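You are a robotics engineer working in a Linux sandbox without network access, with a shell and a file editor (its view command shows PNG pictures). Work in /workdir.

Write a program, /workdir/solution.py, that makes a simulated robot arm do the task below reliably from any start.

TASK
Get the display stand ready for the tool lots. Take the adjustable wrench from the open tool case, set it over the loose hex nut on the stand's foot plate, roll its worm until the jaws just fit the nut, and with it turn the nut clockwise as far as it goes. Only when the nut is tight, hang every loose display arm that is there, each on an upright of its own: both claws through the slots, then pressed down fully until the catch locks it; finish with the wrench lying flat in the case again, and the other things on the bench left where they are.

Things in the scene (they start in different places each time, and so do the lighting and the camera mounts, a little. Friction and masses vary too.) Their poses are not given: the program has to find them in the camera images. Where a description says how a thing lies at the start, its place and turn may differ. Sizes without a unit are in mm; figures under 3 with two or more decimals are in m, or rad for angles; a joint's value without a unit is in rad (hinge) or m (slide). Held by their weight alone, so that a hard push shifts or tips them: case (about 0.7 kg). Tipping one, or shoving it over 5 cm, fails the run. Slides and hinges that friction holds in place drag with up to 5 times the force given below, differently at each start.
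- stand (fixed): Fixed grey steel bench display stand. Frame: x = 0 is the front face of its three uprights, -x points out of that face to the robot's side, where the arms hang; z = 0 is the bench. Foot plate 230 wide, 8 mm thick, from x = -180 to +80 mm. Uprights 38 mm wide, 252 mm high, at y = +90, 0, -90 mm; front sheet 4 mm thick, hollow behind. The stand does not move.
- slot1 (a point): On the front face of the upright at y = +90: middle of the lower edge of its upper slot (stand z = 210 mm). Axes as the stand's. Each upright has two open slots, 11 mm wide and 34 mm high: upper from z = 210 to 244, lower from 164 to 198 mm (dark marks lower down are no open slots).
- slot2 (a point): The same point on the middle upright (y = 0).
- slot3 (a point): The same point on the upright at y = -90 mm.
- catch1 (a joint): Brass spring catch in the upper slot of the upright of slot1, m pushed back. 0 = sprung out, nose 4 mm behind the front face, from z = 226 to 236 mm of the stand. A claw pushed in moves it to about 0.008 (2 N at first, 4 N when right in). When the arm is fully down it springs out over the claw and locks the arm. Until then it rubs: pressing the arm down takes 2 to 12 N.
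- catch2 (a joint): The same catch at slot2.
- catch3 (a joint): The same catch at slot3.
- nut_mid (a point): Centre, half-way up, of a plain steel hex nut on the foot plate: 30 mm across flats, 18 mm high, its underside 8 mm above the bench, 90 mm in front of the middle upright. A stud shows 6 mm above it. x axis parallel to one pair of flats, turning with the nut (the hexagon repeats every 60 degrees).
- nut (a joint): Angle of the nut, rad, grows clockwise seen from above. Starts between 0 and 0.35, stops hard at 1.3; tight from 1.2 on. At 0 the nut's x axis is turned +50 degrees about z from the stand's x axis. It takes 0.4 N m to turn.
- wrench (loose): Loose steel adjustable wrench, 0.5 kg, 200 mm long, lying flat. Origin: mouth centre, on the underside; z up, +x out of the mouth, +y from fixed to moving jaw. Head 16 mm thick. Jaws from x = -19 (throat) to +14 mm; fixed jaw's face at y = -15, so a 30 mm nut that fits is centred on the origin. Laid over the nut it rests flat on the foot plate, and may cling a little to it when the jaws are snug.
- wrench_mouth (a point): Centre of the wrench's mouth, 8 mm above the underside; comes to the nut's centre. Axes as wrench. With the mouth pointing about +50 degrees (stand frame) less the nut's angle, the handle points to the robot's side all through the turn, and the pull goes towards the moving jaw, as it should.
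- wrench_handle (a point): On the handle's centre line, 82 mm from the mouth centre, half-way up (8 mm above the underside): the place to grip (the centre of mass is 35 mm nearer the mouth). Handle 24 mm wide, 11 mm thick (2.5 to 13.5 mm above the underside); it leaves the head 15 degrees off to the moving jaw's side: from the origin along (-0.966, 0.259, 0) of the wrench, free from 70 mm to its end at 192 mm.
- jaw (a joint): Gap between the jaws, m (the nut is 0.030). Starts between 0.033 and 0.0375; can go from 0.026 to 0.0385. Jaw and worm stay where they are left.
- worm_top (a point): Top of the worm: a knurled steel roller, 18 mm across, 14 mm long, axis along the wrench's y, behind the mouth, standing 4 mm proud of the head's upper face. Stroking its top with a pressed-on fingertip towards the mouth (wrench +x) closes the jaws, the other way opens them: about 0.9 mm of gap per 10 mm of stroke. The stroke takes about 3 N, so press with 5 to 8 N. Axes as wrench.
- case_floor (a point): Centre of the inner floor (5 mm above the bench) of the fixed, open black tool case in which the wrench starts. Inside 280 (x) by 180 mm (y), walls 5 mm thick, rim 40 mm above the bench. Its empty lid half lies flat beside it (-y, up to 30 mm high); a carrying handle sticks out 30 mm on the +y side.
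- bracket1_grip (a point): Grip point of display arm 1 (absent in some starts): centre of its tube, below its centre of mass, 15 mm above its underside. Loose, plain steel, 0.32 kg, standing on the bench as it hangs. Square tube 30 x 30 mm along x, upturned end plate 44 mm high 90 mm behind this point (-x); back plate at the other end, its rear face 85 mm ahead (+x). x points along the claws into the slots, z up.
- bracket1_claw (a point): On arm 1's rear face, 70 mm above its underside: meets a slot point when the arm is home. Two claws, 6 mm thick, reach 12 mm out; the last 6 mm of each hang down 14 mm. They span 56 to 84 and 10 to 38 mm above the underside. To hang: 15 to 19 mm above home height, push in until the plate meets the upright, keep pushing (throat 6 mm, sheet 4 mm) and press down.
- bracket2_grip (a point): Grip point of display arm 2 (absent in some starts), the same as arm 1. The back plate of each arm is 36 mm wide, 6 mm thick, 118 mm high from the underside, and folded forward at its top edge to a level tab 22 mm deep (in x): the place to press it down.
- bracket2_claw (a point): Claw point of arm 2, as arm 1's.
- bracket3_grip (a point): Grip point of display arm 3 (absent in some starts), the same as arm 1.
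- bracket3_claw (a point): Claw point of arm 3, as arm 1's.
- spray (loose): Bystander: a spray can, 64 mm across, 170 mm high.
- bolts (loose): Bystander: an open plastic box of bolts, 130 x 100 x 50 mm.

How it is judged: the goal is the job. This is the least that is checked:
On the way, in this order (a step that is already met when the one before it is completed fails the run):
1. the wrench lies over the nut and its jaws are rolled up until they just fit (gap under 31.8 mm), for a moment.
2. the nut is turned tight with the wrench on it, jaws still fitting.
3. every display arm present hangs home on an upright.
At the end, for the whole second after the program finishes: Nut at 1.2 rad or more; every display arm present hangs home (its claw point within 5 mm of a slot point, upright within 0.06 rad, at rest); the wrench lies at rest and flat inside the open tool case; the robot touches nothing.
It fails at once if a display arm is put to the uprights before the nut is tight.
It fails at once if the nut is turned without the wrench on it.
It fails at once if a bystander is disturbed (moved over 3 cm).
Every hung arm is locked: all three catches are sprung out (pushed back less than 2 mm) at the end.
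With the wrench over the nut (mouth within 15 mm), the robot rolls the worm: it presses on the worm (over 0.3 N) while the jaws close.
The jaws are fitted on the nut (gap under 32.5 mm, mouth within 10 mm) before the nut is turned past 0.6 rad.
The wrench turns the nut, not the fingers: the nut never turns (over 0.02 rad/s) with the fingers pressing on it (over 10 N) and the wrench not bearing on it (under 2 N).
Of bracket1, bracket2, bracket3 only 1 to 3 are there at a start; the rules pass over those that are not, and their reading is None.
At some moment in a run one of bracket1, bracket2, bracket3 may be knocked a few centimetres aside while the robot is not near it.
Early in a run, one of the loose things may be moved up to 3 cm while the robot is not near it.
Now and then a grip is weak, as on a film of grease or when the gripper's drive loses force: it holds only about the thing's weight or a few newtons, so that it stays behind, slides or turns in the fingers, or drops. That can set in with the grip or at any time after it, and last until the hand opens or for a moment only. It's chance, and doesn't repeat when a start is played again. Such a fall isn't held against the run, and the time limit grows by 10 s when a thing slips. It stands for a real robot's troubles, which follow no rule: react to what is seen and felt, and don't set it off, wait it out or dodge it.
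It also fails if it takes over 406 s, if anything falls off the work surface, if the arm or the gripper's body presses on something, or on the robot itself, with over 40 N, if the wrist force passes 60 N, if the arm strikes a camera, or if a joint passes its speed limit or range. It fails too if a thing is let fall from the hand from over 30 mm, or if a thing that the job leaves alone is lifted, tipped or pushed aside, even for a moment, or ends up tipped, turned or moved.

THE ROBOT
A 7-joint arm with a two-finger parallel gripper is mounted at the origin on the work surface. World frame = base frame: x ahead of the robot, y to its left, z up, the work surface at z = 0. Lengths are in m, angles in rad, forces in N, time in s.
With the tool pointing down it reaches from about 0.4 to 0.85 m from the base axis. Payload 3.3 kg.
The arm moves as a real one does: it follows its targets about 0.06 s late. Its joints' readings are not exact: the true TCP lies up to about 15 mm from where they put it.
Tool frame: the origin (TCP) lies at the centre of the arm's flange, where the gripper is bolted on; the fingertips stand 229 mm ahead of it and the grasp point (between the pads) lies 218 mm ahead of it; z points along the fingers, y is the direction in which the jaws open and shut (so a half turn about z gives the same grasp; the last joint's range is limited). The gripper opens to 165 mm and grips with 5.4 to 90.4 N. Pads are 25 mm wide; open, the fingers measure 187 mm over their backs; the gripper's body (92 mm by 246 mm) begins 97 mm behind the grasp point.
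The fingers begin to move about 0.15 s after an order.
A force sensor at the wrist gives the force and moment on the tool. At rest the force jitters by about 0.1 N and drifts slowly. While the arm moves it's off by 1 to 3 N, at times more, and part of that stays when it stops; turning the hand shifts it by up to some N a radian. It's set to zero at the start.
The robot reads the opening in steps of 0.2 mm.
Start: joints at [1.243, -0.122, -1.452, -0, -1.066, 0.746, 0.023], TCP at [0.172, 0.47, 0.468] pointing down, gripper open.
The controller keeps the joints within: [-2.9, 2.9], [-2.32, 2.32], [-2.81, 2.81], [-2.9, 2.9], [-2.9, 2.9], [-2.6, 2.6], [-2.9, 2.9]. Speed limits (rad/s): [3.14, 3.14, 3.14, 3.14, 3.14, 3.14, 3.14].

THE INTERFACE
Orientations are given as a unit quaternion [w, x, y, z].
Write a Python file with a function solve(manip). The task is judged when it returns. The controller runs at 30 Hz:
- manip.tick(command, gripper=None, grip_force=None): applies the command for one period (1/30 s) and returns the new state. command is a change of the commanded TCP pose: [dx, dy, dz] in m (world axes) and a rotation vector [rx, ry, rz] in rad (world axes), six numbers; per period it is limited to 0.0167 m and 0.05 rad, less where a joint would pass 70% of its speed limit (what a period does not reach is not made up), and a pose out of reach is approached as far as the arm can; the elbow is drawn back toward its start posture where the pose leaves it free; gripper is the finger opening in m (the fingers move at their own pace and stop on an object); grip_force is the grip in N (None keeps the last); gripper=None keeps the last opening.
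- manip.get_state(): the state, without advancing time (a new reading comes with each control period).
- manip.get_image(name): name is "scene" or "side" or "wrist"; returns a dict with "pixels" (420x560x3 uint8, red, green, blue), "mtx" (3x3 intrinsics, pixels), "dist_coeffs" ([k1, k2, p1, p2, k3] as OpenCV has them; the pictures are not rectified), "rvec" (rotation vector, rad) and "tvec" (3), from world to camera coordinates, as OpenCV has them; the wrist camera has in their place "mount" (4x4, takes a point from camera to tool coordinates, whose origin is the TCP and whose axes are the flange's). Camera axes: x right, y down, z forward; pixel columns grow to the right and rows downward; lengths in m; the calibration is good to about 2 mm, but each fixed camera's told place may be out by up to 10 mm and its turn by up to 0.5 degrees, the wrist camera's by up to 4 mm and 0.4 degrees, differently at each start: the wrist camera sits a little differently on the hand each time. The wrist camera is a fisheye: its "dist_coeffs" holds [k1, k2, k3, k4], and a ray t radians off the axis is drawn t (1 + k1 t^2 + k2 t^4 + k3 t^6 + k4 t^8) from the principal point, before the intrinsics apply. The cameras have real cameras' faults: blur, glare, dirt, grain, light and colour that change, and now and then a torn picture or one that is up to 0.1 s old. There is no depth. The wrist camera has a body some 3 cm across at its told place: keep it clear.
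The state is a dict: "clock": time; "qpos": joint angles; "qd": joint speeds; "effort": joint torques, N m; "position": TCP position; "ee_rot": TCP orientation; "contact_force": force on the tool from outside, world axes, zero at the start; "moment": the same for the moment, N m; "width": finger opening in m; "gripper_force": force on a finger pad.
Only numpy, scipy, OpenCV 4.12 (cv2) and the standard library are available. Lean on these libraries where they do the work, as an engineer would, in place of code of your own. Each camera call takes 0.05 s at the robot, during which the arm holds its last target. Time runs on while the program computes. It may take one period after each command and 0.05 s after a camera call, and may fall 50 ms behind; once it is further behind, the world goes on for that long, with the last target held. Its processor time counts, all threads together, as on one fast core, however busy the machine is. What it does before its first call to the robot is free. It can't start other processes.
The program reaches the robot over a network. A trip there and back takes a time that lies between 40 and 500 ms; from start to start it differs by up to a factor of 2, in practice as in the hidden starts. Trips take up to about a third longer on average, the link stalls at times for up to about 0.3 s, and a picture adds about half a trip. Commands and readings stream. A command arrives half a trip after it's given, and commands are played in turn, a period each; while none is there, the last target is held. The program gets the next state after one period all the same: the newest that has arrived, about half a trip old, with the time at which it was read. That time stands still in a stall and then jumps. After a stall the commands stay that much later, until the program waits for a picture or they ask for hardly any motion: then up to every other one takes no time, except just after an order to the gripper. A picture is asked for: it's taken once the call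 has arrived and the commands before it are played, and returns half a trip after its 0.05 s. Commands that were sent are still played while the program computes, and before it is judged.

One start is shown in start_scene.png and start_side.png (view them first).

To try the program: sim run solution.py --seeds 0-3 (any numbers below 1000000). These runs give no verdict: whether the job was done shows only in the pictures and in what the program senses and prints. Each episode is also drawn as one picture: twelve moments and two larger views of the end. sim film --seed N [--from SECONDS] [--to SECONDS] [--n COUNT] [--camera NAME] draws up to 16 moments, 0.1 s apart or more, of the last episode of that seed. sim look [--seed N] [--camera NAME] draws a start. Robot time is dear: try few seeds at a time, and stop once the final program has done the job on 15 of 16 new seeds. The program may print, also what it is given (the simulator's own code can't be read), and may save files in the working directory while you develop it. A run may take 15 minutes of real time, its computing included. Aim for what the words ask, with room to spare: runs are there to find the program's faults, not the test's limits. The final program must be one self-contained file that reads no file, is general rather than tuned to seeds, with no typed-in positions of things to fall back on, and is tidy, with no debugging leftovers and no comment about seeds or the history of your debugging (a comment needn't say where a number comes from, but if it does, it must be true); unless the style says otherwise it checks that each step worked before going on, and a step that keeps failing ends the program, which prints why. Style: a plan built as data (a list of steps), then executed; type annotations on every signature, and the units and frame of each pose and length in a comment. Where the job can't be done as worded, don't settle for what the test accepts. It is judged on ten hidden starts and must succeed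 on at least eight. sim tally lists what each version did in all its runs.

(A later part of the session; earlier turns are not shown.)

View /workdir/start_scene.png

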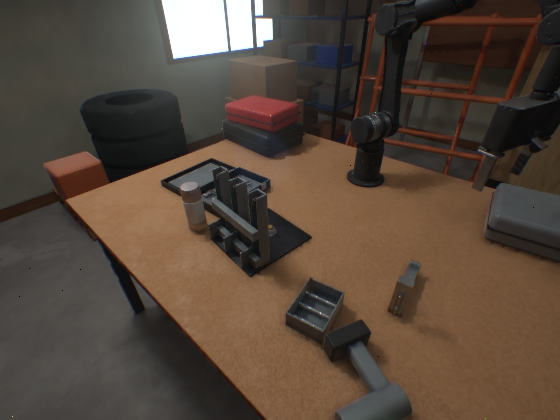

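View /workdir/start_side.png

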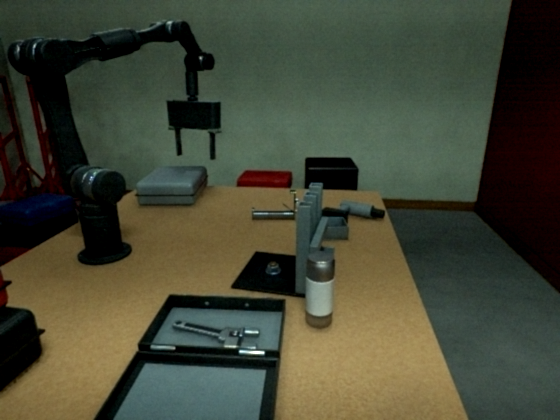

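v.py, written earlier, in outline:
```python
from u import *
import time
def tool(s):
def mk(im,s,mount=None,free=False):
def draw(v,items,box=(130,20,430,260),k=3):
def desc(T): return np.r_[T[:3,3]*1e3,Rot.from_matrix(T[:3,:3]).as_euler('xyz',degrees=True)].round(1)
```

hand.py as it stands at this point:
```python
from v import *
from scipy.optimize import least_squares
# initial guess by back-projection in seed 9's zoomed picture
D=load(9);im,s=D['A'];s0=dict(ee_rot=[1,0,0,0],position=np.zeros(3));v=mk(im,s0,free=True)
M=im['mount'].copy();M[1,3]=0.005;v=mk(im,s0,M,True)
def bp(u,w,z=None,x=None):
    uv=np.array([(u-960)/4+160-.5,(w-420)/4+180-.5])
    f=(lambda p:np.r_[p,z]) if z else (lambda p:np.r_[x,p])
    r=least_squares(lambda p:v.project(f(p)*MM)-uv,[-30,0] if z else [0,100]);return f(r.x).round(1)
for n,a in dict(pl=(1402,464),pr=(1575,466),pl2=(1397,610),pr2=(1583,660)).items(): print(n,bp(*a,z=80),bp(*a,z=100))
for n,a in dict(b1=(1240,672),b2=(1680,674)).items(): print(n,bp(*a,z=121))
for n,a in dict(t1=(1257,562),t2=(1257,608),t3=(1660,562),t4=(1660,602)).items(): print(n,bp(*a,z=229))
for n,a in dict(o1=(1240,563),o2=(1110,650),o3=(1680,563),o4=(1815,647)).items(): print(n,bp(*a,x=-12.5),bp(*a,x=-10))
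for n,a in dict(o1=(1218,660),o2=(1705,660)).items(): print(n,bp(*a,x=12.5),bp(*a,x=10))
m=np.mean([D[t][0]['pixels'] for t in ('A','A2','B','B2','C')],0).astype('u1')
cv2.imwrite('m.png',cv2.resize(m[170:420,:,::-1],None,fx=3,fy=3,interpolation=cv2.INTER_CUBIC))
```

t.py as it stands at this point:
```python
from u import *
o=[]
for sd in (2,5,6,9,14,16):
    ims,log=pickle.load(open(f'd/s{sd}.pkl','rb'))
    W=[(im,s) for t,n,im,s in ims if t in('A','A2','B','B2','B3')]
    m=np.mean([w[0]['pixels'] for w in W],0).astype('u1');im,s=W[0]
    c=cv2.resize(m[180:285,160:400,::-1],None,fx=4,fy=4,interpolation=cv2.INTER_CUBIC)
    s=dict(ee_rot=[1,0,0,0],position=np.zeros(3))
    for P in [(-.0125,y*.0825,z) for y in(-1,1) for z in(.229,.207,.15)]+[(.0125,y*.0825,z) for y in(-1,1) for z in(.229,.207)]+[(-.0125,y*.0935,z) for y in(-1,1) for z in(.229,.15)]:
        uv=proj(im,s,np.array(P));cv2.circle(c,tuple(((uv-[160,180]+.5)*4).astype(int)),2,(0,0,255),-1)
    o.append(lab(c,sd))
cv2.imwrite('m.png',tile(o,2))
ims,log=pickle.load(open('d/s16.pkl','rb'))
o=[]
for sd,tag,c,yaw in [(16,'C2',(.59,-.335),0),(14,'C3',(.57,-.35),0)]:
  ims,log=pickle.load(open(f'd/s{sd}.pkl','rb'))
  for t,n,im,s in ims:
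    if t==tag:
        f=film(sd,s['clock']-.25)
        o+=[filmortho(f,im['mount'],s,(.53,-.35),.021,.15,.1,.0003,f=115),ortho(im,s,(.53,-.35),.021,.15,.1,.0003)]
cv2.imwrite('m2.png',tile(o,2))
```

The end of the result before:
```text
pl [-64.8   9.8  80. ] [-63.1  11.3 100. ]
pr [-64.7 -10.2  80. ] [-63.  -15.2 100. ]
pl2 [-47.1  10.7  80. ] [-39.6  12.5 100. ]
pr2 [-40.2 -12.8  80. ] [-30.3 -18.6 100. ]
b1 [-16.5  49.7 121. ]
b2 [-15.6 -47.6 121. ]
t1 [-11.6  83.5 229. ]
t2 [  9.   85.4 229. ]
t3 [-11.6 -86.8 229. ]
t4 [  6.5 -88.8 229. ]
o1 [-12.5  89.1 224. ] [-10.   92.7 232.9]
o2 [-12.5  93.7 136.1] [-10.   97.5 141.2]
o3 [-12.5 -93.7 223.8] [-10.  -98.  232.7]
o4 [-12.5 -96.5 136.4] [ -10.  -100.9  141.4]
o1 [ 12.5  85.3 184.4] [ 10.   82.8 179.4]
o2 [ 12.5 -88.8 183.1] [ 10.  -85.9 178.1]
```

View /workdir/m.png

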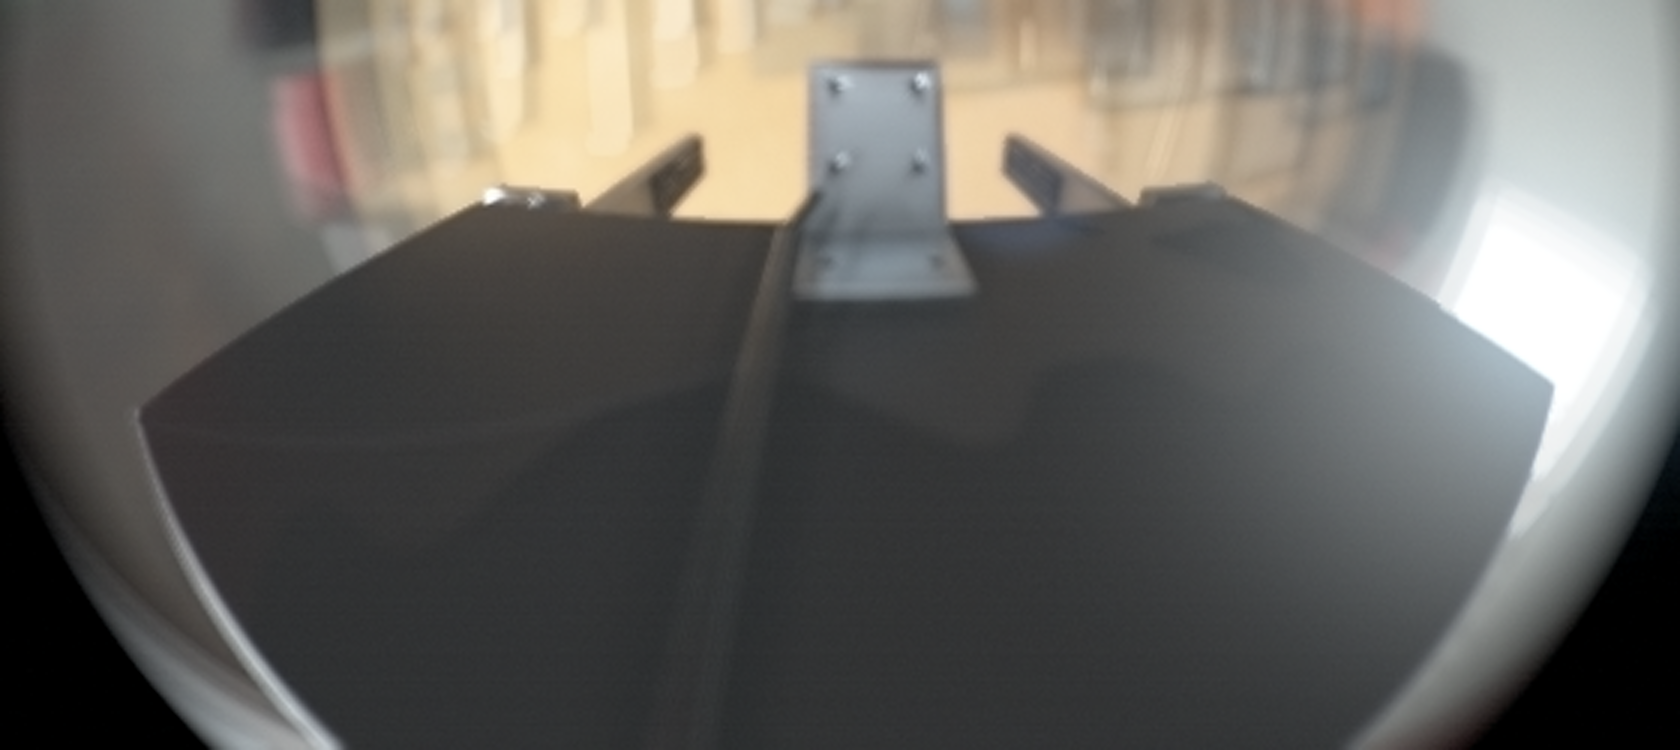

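```bash
cd /workdir; cat > hand.py <<'E'
from v import *
from scipy.optimize import least_squares
s0=dict(ee_rot=[1,0,0,0],position=np.zeros(3))
names='xp zp wp zp2 xb zb yb zt xf yo yo2 yi xi'.split()
g0=np.array([-64.7,80,10.2,76,-25,105,110,20,-12.5,92.5,95,85,11])
def lines(g):
    xp,zp,wp,zp2,xb,zb,yb,zt,xf,yo,yo2,yi,xi=g
    L=[[(xp,-wp*.85,zp),(xp,wp*.85,zp)],[(xp+2,wp,zp),(xp+15,wp,zp2)],[(xp+2,-wp,zp),(xp+15,-wp,zp2)]]
    for s in(1,-1):
        L+=[[(xb,s*25,zb),(xb,s*42,zb)],[(xb,s*yb,zb-8),(xb,s*yb,zt+5)],[(xb,s*(yb-10),zt),(xb,s*65,zt)],
            [(xf,s*yo,222),(xf,s*yo2,145)],[(-8,s*yi,229),(6,s*yi,229)],[(xi,s*yi,222),(xi,s*yi,192)]]
    return L
def model(g):
    P=[];T=[];E=[]
    for k,(a,b) in enumerate(np.array(lines(g),float)):
        n=[8,6,6,8,14,8,10,5,5,8,14,8,10,5,5][k];P.append(a+np.outer((np.arange(n)+.5)/n,b-a));T+=[(b-a)/np.linalg.norm(b-a)]*n;E+=[k]*n
    return Model(np.vstack(P)*MM,np.array(T),np.array(E),np.zeros((0,2,3)))
V=[]
for sd in SEEDS:
    D=load(sd);im=dict(D['A'][0]);im['pixels']=np.median([D[t][0]['pixels'] for t in ('A','A2','B','B2','C')],0);V.append(mk(im,s0,free=True))
# body corners, seed 9
def bp(v,u,w,x):
    uv=np.array([u/3-.5,w/3+170-.5]);r=least_squares(lambda p:v.project(np.r_[x,p]*MM)-uv,[np.sign(840-u)*100,60]);return r.x.round(1)
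for x in (-20,-25,-30): print(x,[bp(V[3],*a,x) for a in [(138,412),(1553,386),(483,203),(1222,196),(760,223),(330,735),(1370,735)]])
E
python3 hand.py
```

```text
-20 [array([131.3,  -5.7]), array([-137.3,   -5.4]), array([120.9, 112.6]), array([-127.5,  116.1]), array([ 25.7, 113.6]), array([48.3, -5.4]), array([-42.4,  -7.3])]
-25 [array([118.6,  -3.2]), array([-123.2,   -2.9]), array([109.2, 103.3]), array([-114.4,  106.4]), array([ 23.5, 104.1]), array([43.9, -3. ]), array([-37.8,  -4.7])]
-30 [array([105.9,  -0.8]), array([-109.1,   -0.5]), array([97.6, 93.9]), array([-101.3,   96.7]), array([21.3, 94.7]), array([39.4, -0.6]), array([-33.2,  -2.1])]
```

```bash
cd /workdir; sed -i 's/-25,105,110,20,/-24,106,120,-3,/; /^# body corners/,$d' hand.py; sed -i 's/(xb,s\*65,zt)/(xb,s*60,zt)/' hand.py; cat >> hand.py <<'E'
g=g0.copy();sp=np.array([3*MM]*3+[.3*DEG]*3)
F=[fit([v],model(g),np.eye(4),sp*1.5,(12,9,6,4,3)).frame for v in V]
X=np.array([np.r_[f[:3,3],Rot.from_matrix(f[:3,:3]).as_rotvec()]/sp for f in F])
for it in range(6):
    m=model(g);Ms=[]
    for v,x in zip(V,X):
        mt=match_edges(v,m,twist(x*sp),3);idx=[np.argmin(np.abs(m.points-p).sum(1)) for p in mt.points];Ms.append((mt,idx))
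    def res(z):
        g=z[:13];X=z[13:].reshape(-1,6);m=model(g)
        r=[misfit(v,replace(mt,points=m.points[idx]),twist(x*sp))*np.sqrt(mt.weight)/.4 for v,x,(mt,idx) in zip(V,X,Ms)]
        return np.concatenate(r+[X.ravel(),[(g[8]+12.5)/1,(g[12]+g[8])/1.,(g[11]-84)/2,(g[6]-123)/.5]])
    r=least_squares(res,np.r_[g,X.ravel()],loss='soft_l1');g=r.x[:13];X=r.x[13:].reshape(-1,6)
print(dict(zip(names,g.round(1))))
o=[]
for v,x,(mt,idx) in zip(V,X,Ms):
    f=twist(x*sp);print(desc(inverse(f)@v.camera),desc(f),[round(float(np.median(misfit(v,mt,f)[mt.edge==k])),1) for k in range(15)])
    o.append(draw(v,[(model(g),f)],(0,170,560,420),2))
print(desc(V[0].camera))
cv2.imwrite('m.png',tile(o,2))
E
python3 hand.py
```

View /workdir/m.png

```text
{'xp': np.float64(-61.2), 'zp': np.float64(100.5), 'wp': np.float64(14.3), 'zp2': np.float64(96.3), 'xb': np.float64(-20.1), 'zb': np.float64(109.3), 'yb': np.float64(122.8), 'zt': np.float64(-5.5), 'xf': np.float64(-12.5), 'yo': np.float64(94.5), 'yo2': np.float64(94.6), 'yi': np.float64(85.4), 'xi': np.float64(11.2)}
[-67.8   6.   14.7 -10.6  -0.  -90.2] [-2.6 -2.   2.4 -0.   1.6  0.2] [0.5, 0.5, -0.3, 0.1, 0.2, 0.2, -0.1, -0.3, -0.4, -0.1, 0.1, 0.0, -0.3, 0.3, 0.2]
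[-61.8   6.6  12.7 -10.4  -0.  -90.2] [-8.7 -2.6  4.3 -0.   1.8  0.1] [-0.2, 0.0, -0.2, 0.3, 0.1, 0.0, -0.3, 0.8, 0.7, -0.2, -0.2, -0.2, 0.1, 0.0, -0.2]
[-65.1   7.   17.7 -10.4   0.3 -89.9] [-5.6 -3.5 -0.7 -0.3  1.8 -0.2] [-0.0, 0.2, -0.2, 0.3, 0.2, 0.0, -0.1, 0.1, 0.1, 0.1, -0.2, 0.1, -0.1, -0.0, -0.1]
[-65.9   6.8  16.3 -11.   -0.1 -90. ] [-4.5 -3.   1.3  0.1  1.2 -0. ] [0.2, 0.0, -0.2, 0.1, 0.1, 0.0, -0.1, 0.4, -0.1, -0.1, -0.3, -0.1, 0.0, 0.3, -0.0]
[-67.7   7.2  14.9 -10.8   0.3 -89.9] [-2.8 -3.5  2.4 -0.4  1.4 -0.1] [-0.9, -1.5, 0.5, 0.1, 0.2, -0.0, 0.3, 0.2, 0.2, 0.0, -0.3, -0.2, -0.3, 0.1, -0.0]
[-67.1   6.   16.8 -10.5   0.2 -90.3] [-3.4 -2.   0.2 -0.3  1.7  0.2] [1.0, -0.7, 2.5, -0.2, 0.1, 0.1, 0.0, -0.2, -0.1, 0.2, -0.1, 0.1, -0.4, 0.1, 0.0]
[-70.1   3.8  19.  -12.2  -0.  -90. ]
```

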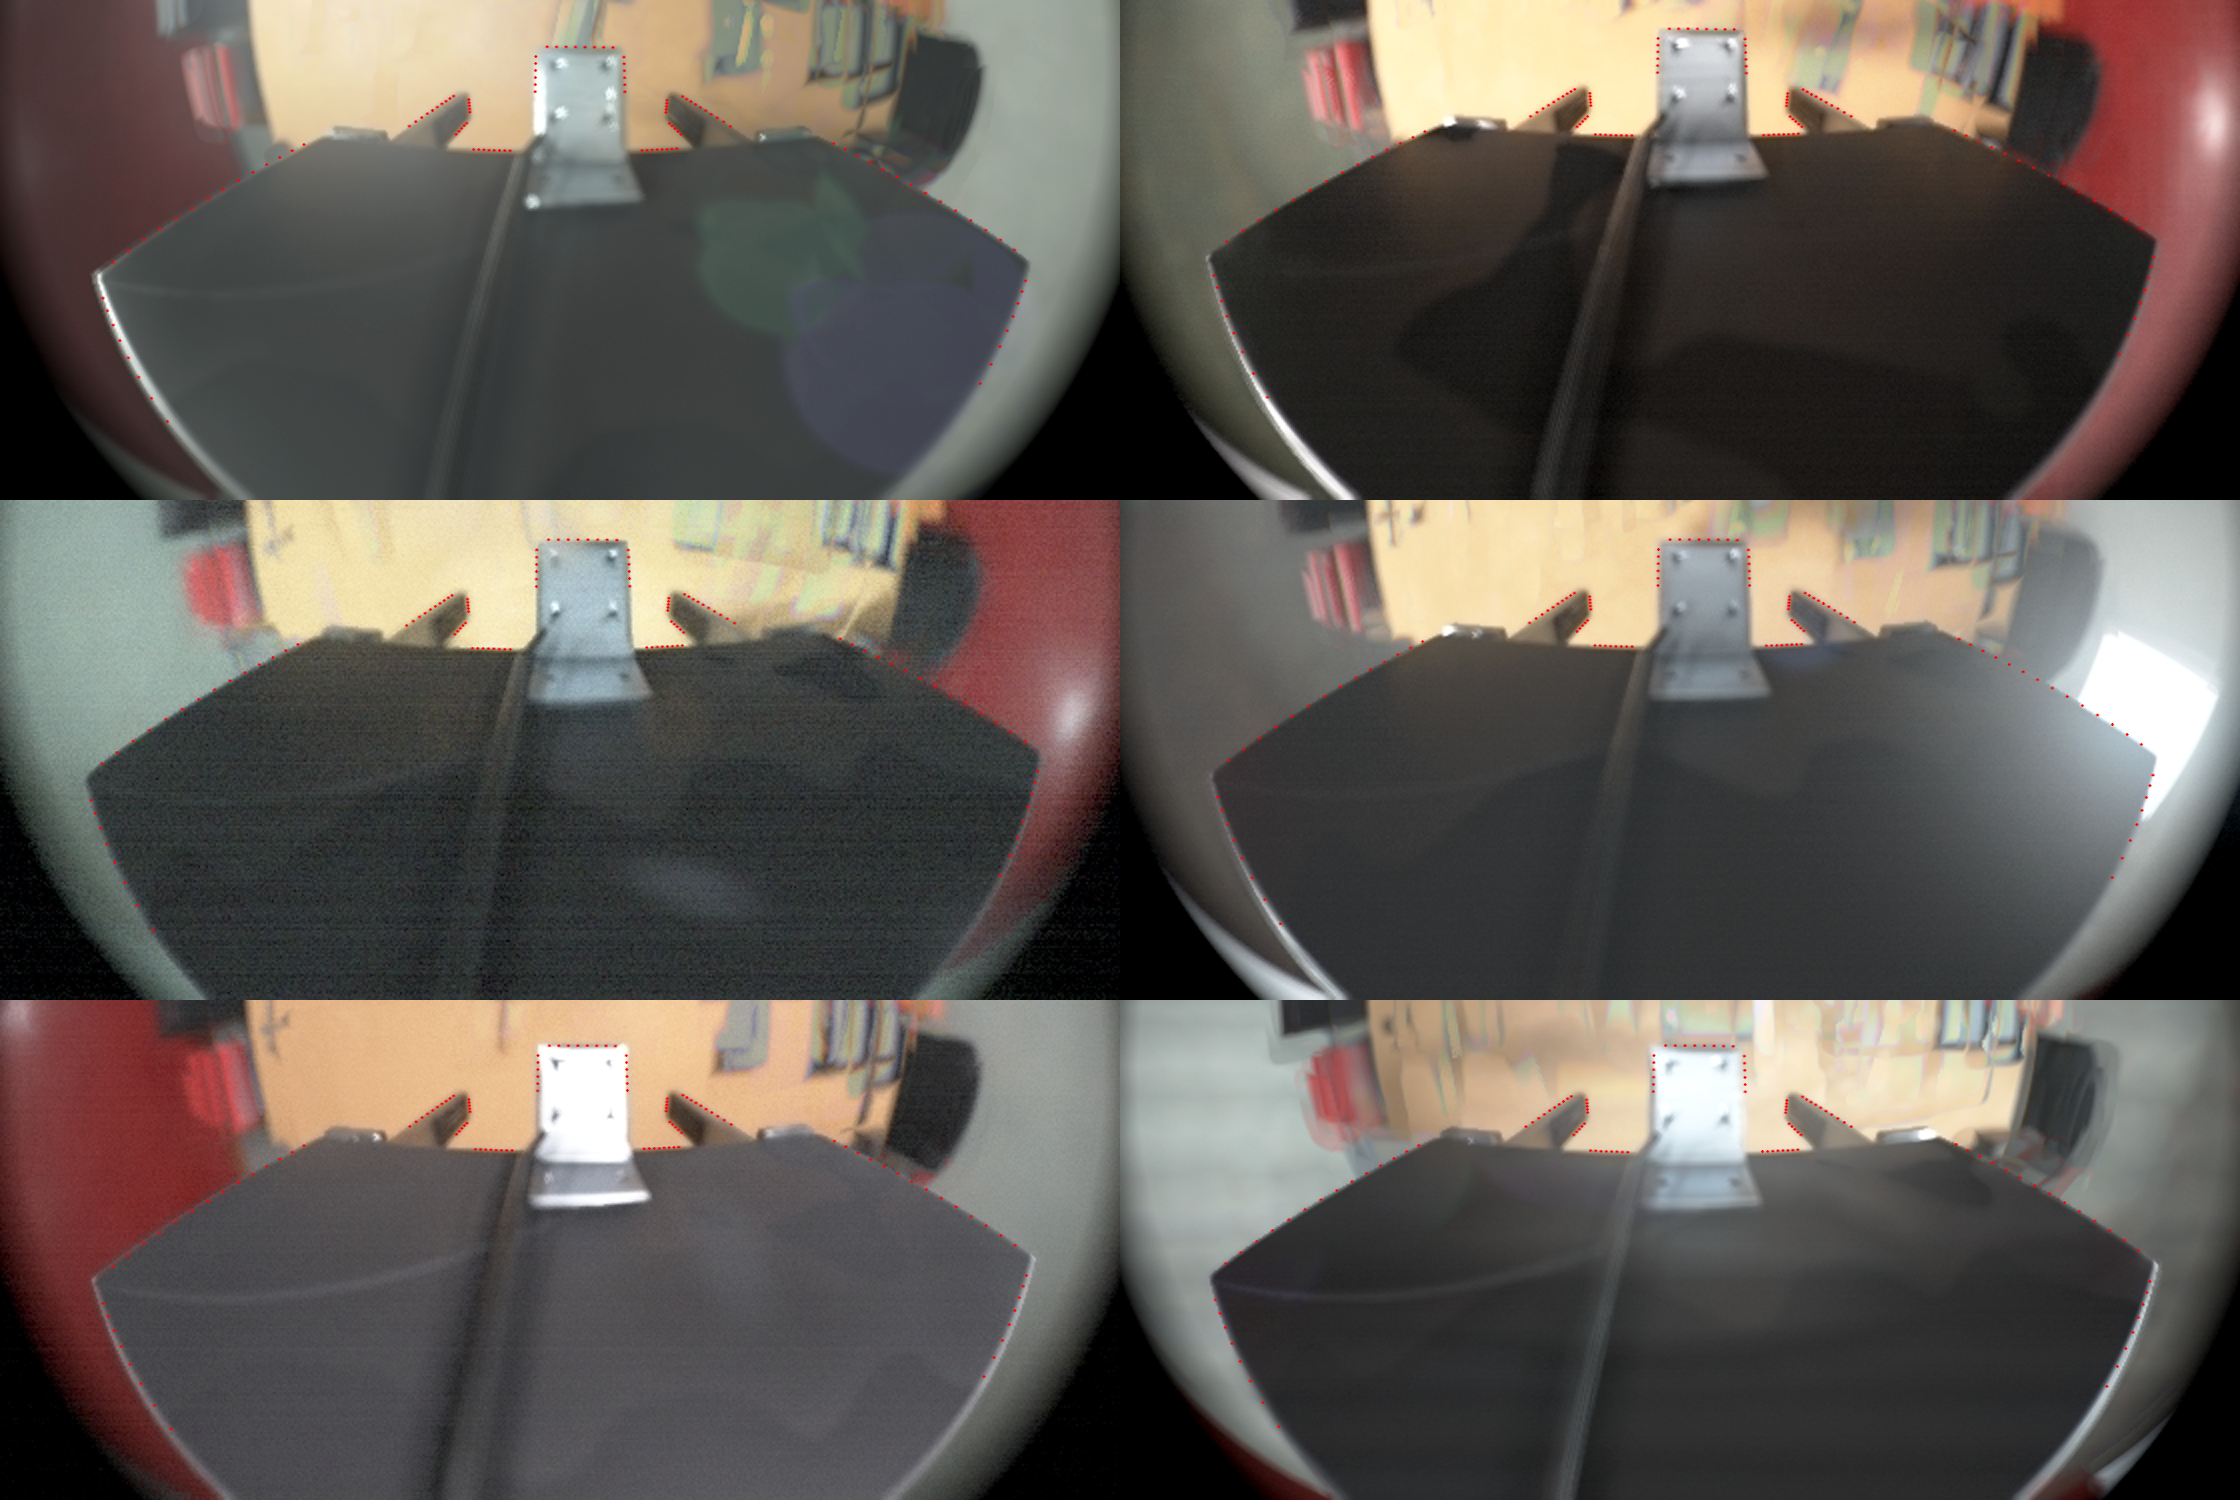

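```bash
cd /workdir; cat > t.py <<'E'
from v import *
o=[];o2=[];R={}
for sd in SEEDS:
    D=load(sd);M=D['A'][0]['mount'].copy();M[:3,3]+=[.002,.002,-.002]
    V={k:mk(*D[k],M) for k in D}
    t=time.time()
    c=search([V['B']],STAND,np.array([.65,0,0]),(.2,.4),np.arange(-45,46,3)*DEG,.005,3);t1=time.time()-t
    f=[fit([V['B']],STAND,x.frame,[.01]*3+[.01,.01,.05]) for x in c]
    print(sd,'stand',[(round(a.support,2),round(b.support,2)) for a,b in zip(c,f)],desc(f[0].frame),round(t1,2),round(time.time()-t,2))
    S=f[0].frame;rel={}
    for k in('B','B2','B3','side','scene'):
        g=fit([V[k]],STAND,S,[.01]*3+[.02,.02,.05],(8,6,4,3,2.5,2.5));print('    ',k,desc(g.frame),round(g.support,2))
        rel[k]=g.frame
        if k[0]=='B':o.append(draw(V[k],[(STAND,g.frame)],(170,20,400,210),2.6))
    R[sd]=rel
    c=search([V['C']],CASE,np.array([.6,-.2,0]),(.3,.4),np.arange(-60,61,3)*DEG,.005,3)
    f=[fit([V['C']],CASE,x.frame,[.01]*3+[.01,.01,.05]) for x in c]
    print(sd,'case',[(round(a.support,2),round(b.support,2)) for a,b in zip(c,f)],desc(f[0].frame))
    for k in('C','C2','side'):
        g=fit([V[k]],CASE,f[0].frame,[.01]*3+[.01,.01,.05],(8,6,4,3,2.5,2.5));print('    ',k,desc(g.frame),round(g.support,2))
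        o2.append(draw(V[k],[(CASE,g.frame)],(190,60,420,250) if k!='side' else (80,230,310,420),2.6))
    R[sd]['case']=f[0].frame
pickle.dump(R,open('d/R.pkl','wb'))
cv2.imwrite('m.png',tile(o[:12],3));cv2.imwrite('m2.png',tile(o2[:12],3))
E
python3 t.py
```

View /workdir/m.png

View /workdir/m2.png

```text
2 stand [(0.71, 0.6), (0.48, 0.29), (0.45, 0.19)] [659.8 -17.6  11.   -0.2  -0.2  -5.4] 0.04 0.11
     B [660.  -17.7  11.5  -0.2  -0.4  -5.4] 0.6
     B2 [660.5 -18.6  10.6  -0.5  -0.9  -5.4] 0.55
     B3 [661.1 -16.9   8.   -0.7  -0.4  -4.4] 0.43
     side [663.2 -15.2   3.6  -0.3  -0.6  -5.3] 0.87
     scene [672.2   8.9  18.4   1.9  -2.4  -7. ] 0.69
2 case [(0.59, 0.53), (0.54, 0.55), (0.52, 0.35)] [ 446.6 -365.7   17.4   -0.6    0.1    6.7]
     C [ 446.2 -365.2   18.1   -0.9    0.3    6.7] 0.55
     C2 [ 449.6 -363.3    9.2   -1.2    0.2    6.2] 0.57
     side [ 453.8 -366.5    6.2   -0.6   -0.1    6.3] 0.7
5 stand [(0.76, 0.61), (0.47, 0.28), (0.41, 0.29)] [686.6   4.2   8.9  -0.3  -0.4  -3.2] 0.04 0.1
     B [686.9   3.8  10.5  -0.4  -0.7  -3.4] 0.62
     B2 [688.1   4.3   8.9  -0.5  -1.7  -2.5] 0.6
     B3 [688.7   1.2   9.4  -0.7  -2.5  -2.5] 0.57
     side [669.1   5.3  13.8   3.8   0.5  -2.2] 0.67
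     scene [683.7  11.3   6.6   0.1   0.5  -2.9] 0.84
5 case [(0.53, 0.54), (0.47, 0.66), (0.42, 0.34)] [ 460.9 -307.8   -9.9    0.4   -0.   -12.5]
     C [ 463.9 -316.2  -20.4    0.7   -0.   -12.5] 0.6
     C2 [ 462.1 -314.5  -10.4    0.6   -0.   -11.8] 0.52
     side [ 466.  -303.2   -9.3    1.2   -0.4  -13.6] 0.62
6 stand [(0.57, 0.49), (0.54, 0.39), (0.46, 0.39)] [698.2 -34.6   9.7   0.1   0.1  -1.6] 0.03 0.09
     B [697.8 -35.1  10.3   0.    0.   -1.9] 0.5
     B2 [700.7 -38.3  13.5  -0.3  -1.2  -1.9] 0.55
     B3 [700.9 -36.9  18.   -0.3  -0.1  -2.1] 0.49
     side [698.5 -49.2   8.2   1.5  -0.5  -1.9] 0.73
     scene [703.6 -28.1   2.3   0.2   0.3  -2. ] 0.94
6 case [(0.64, 0.58), (0.59, 0.4), (0.43, 0.36)] [ 519.5 -320.    15.9   -0.7   -0.    -5.7]
     C [ 517.9 -317.2   18.9   -1.    -0.1   -5.4] 0.61
     C2 [ 523.3 -322.    11.6   -0.7   -0.2   -6. ] 0.69
     side [ 517.  -298.8   -5.9   -0.8   -0.3   -5.7] 0.6
9 stand [(0.66, 0.61), (0.43, 0.26), (0.4, 0.24)] [678.9 -38.7  15.1  -0.1  -0.5   5.2] 0.03 0.09
     B [679.  -38.5  18.3  -0.   -0.8   5.3] 0.61
     B2 [678.8 -39.2  13.4  -0.7  -0.8   4.9] 0.56
     B3 [677.6 -40.2  12.   -0.7  -0.8   5.9] 0.58
     side [663.2 -40.9   3.4   0.1  -0.3   4.3] 0.89
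     scene [684.6 -30.3  14.8   1.2  -0.2  -1.4] 0.56
9 case [(0.64, 0.65), (0.49, 0.42), (0.38, 0.41)] [ 487.4 -396.    16.7   -0.7   -0.     5.2]
     C [ 487.7 -395.3   16.2   -1.1   -0.     5. ] 0.67
     C2 [ 486.3 -391.9   12.7   -1.4   -0.5    5.6] 0.63
     side [ 476.9 -382.5   -6.7   -0.1   -0.3    4.8] 0.82
14 stand [(0.51, 0.64), (0.46, 0.27), (0.44, 0.25)] [662.7  27.8   9.5   0.2   0.4   5.1] 0.04 0.08
     B [661.8  27.9   9.5   0.3   0.8   5.1] 0.64
     B2 [663.7  25.9   9.3  -0.3   0.    4.9] 0.65
     B3 [660.   23.5   9.2  -1.2   0.9   5.4] 0.62
     side [657.2   4.5   1.5   1.3  -1.6   3.9] 0.72
     scene [661.7  38.4  -3.9   0.6   0.5   4.6] 0.86
14 case [(0.71, 0.51), (0.56, 0.47), (0.5, 0.4)] [ 483.4 -399.6    5.4   -0.2   -0.1    2.6]
     C [ 483.7 -399.6    5.    -0.4   -0.1    2.5] 0.5
     C2 [ 477.9 -385.3   13.4   -0.9   -0.4    2.5] 0.66
     side [ 478.4 -395.    -1.6   -0.3   -0.2    2.7] 0.87
16 stand [(0.65, 0.58), (0.5, 0.3), (0.5, 0.27)] [677.3   7.2  13.5  -0.3  -0.4  -6. ] 0.04 0.09
     B [677.4   6.5  14.4  -0.5  -0.6  -6.3] 0.58
     B2 [675.1   8.4  12.5  -0.3   0.   -5.9] 0.54
     B3 [674.3   7.5  16.2  -0.7   0.1  -5.5] 0.52
     side [671.9   3.4   0.5  -0.5  -0.5  -5.7] 0.89
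     scene [687.1  26.9   2.1   0.1  -0.3  -7. ] 0.65
16 case [(0.68, 0.55), (0.62, 0.6), (0.58, 0.43)] [ 531.4 -376.8    6.9   -0.3    0.1    3.5]
     C [ 530.1 -376.2    8.3   -0.3    0.     3.5] 0.56
     C2 [ 530.8 -378.7    7.5   -0.1   -0.2    2.9] 0.52
     side [ 536.8 -387.4   11.4   -0.4   -0.     3.7] 0.83
```

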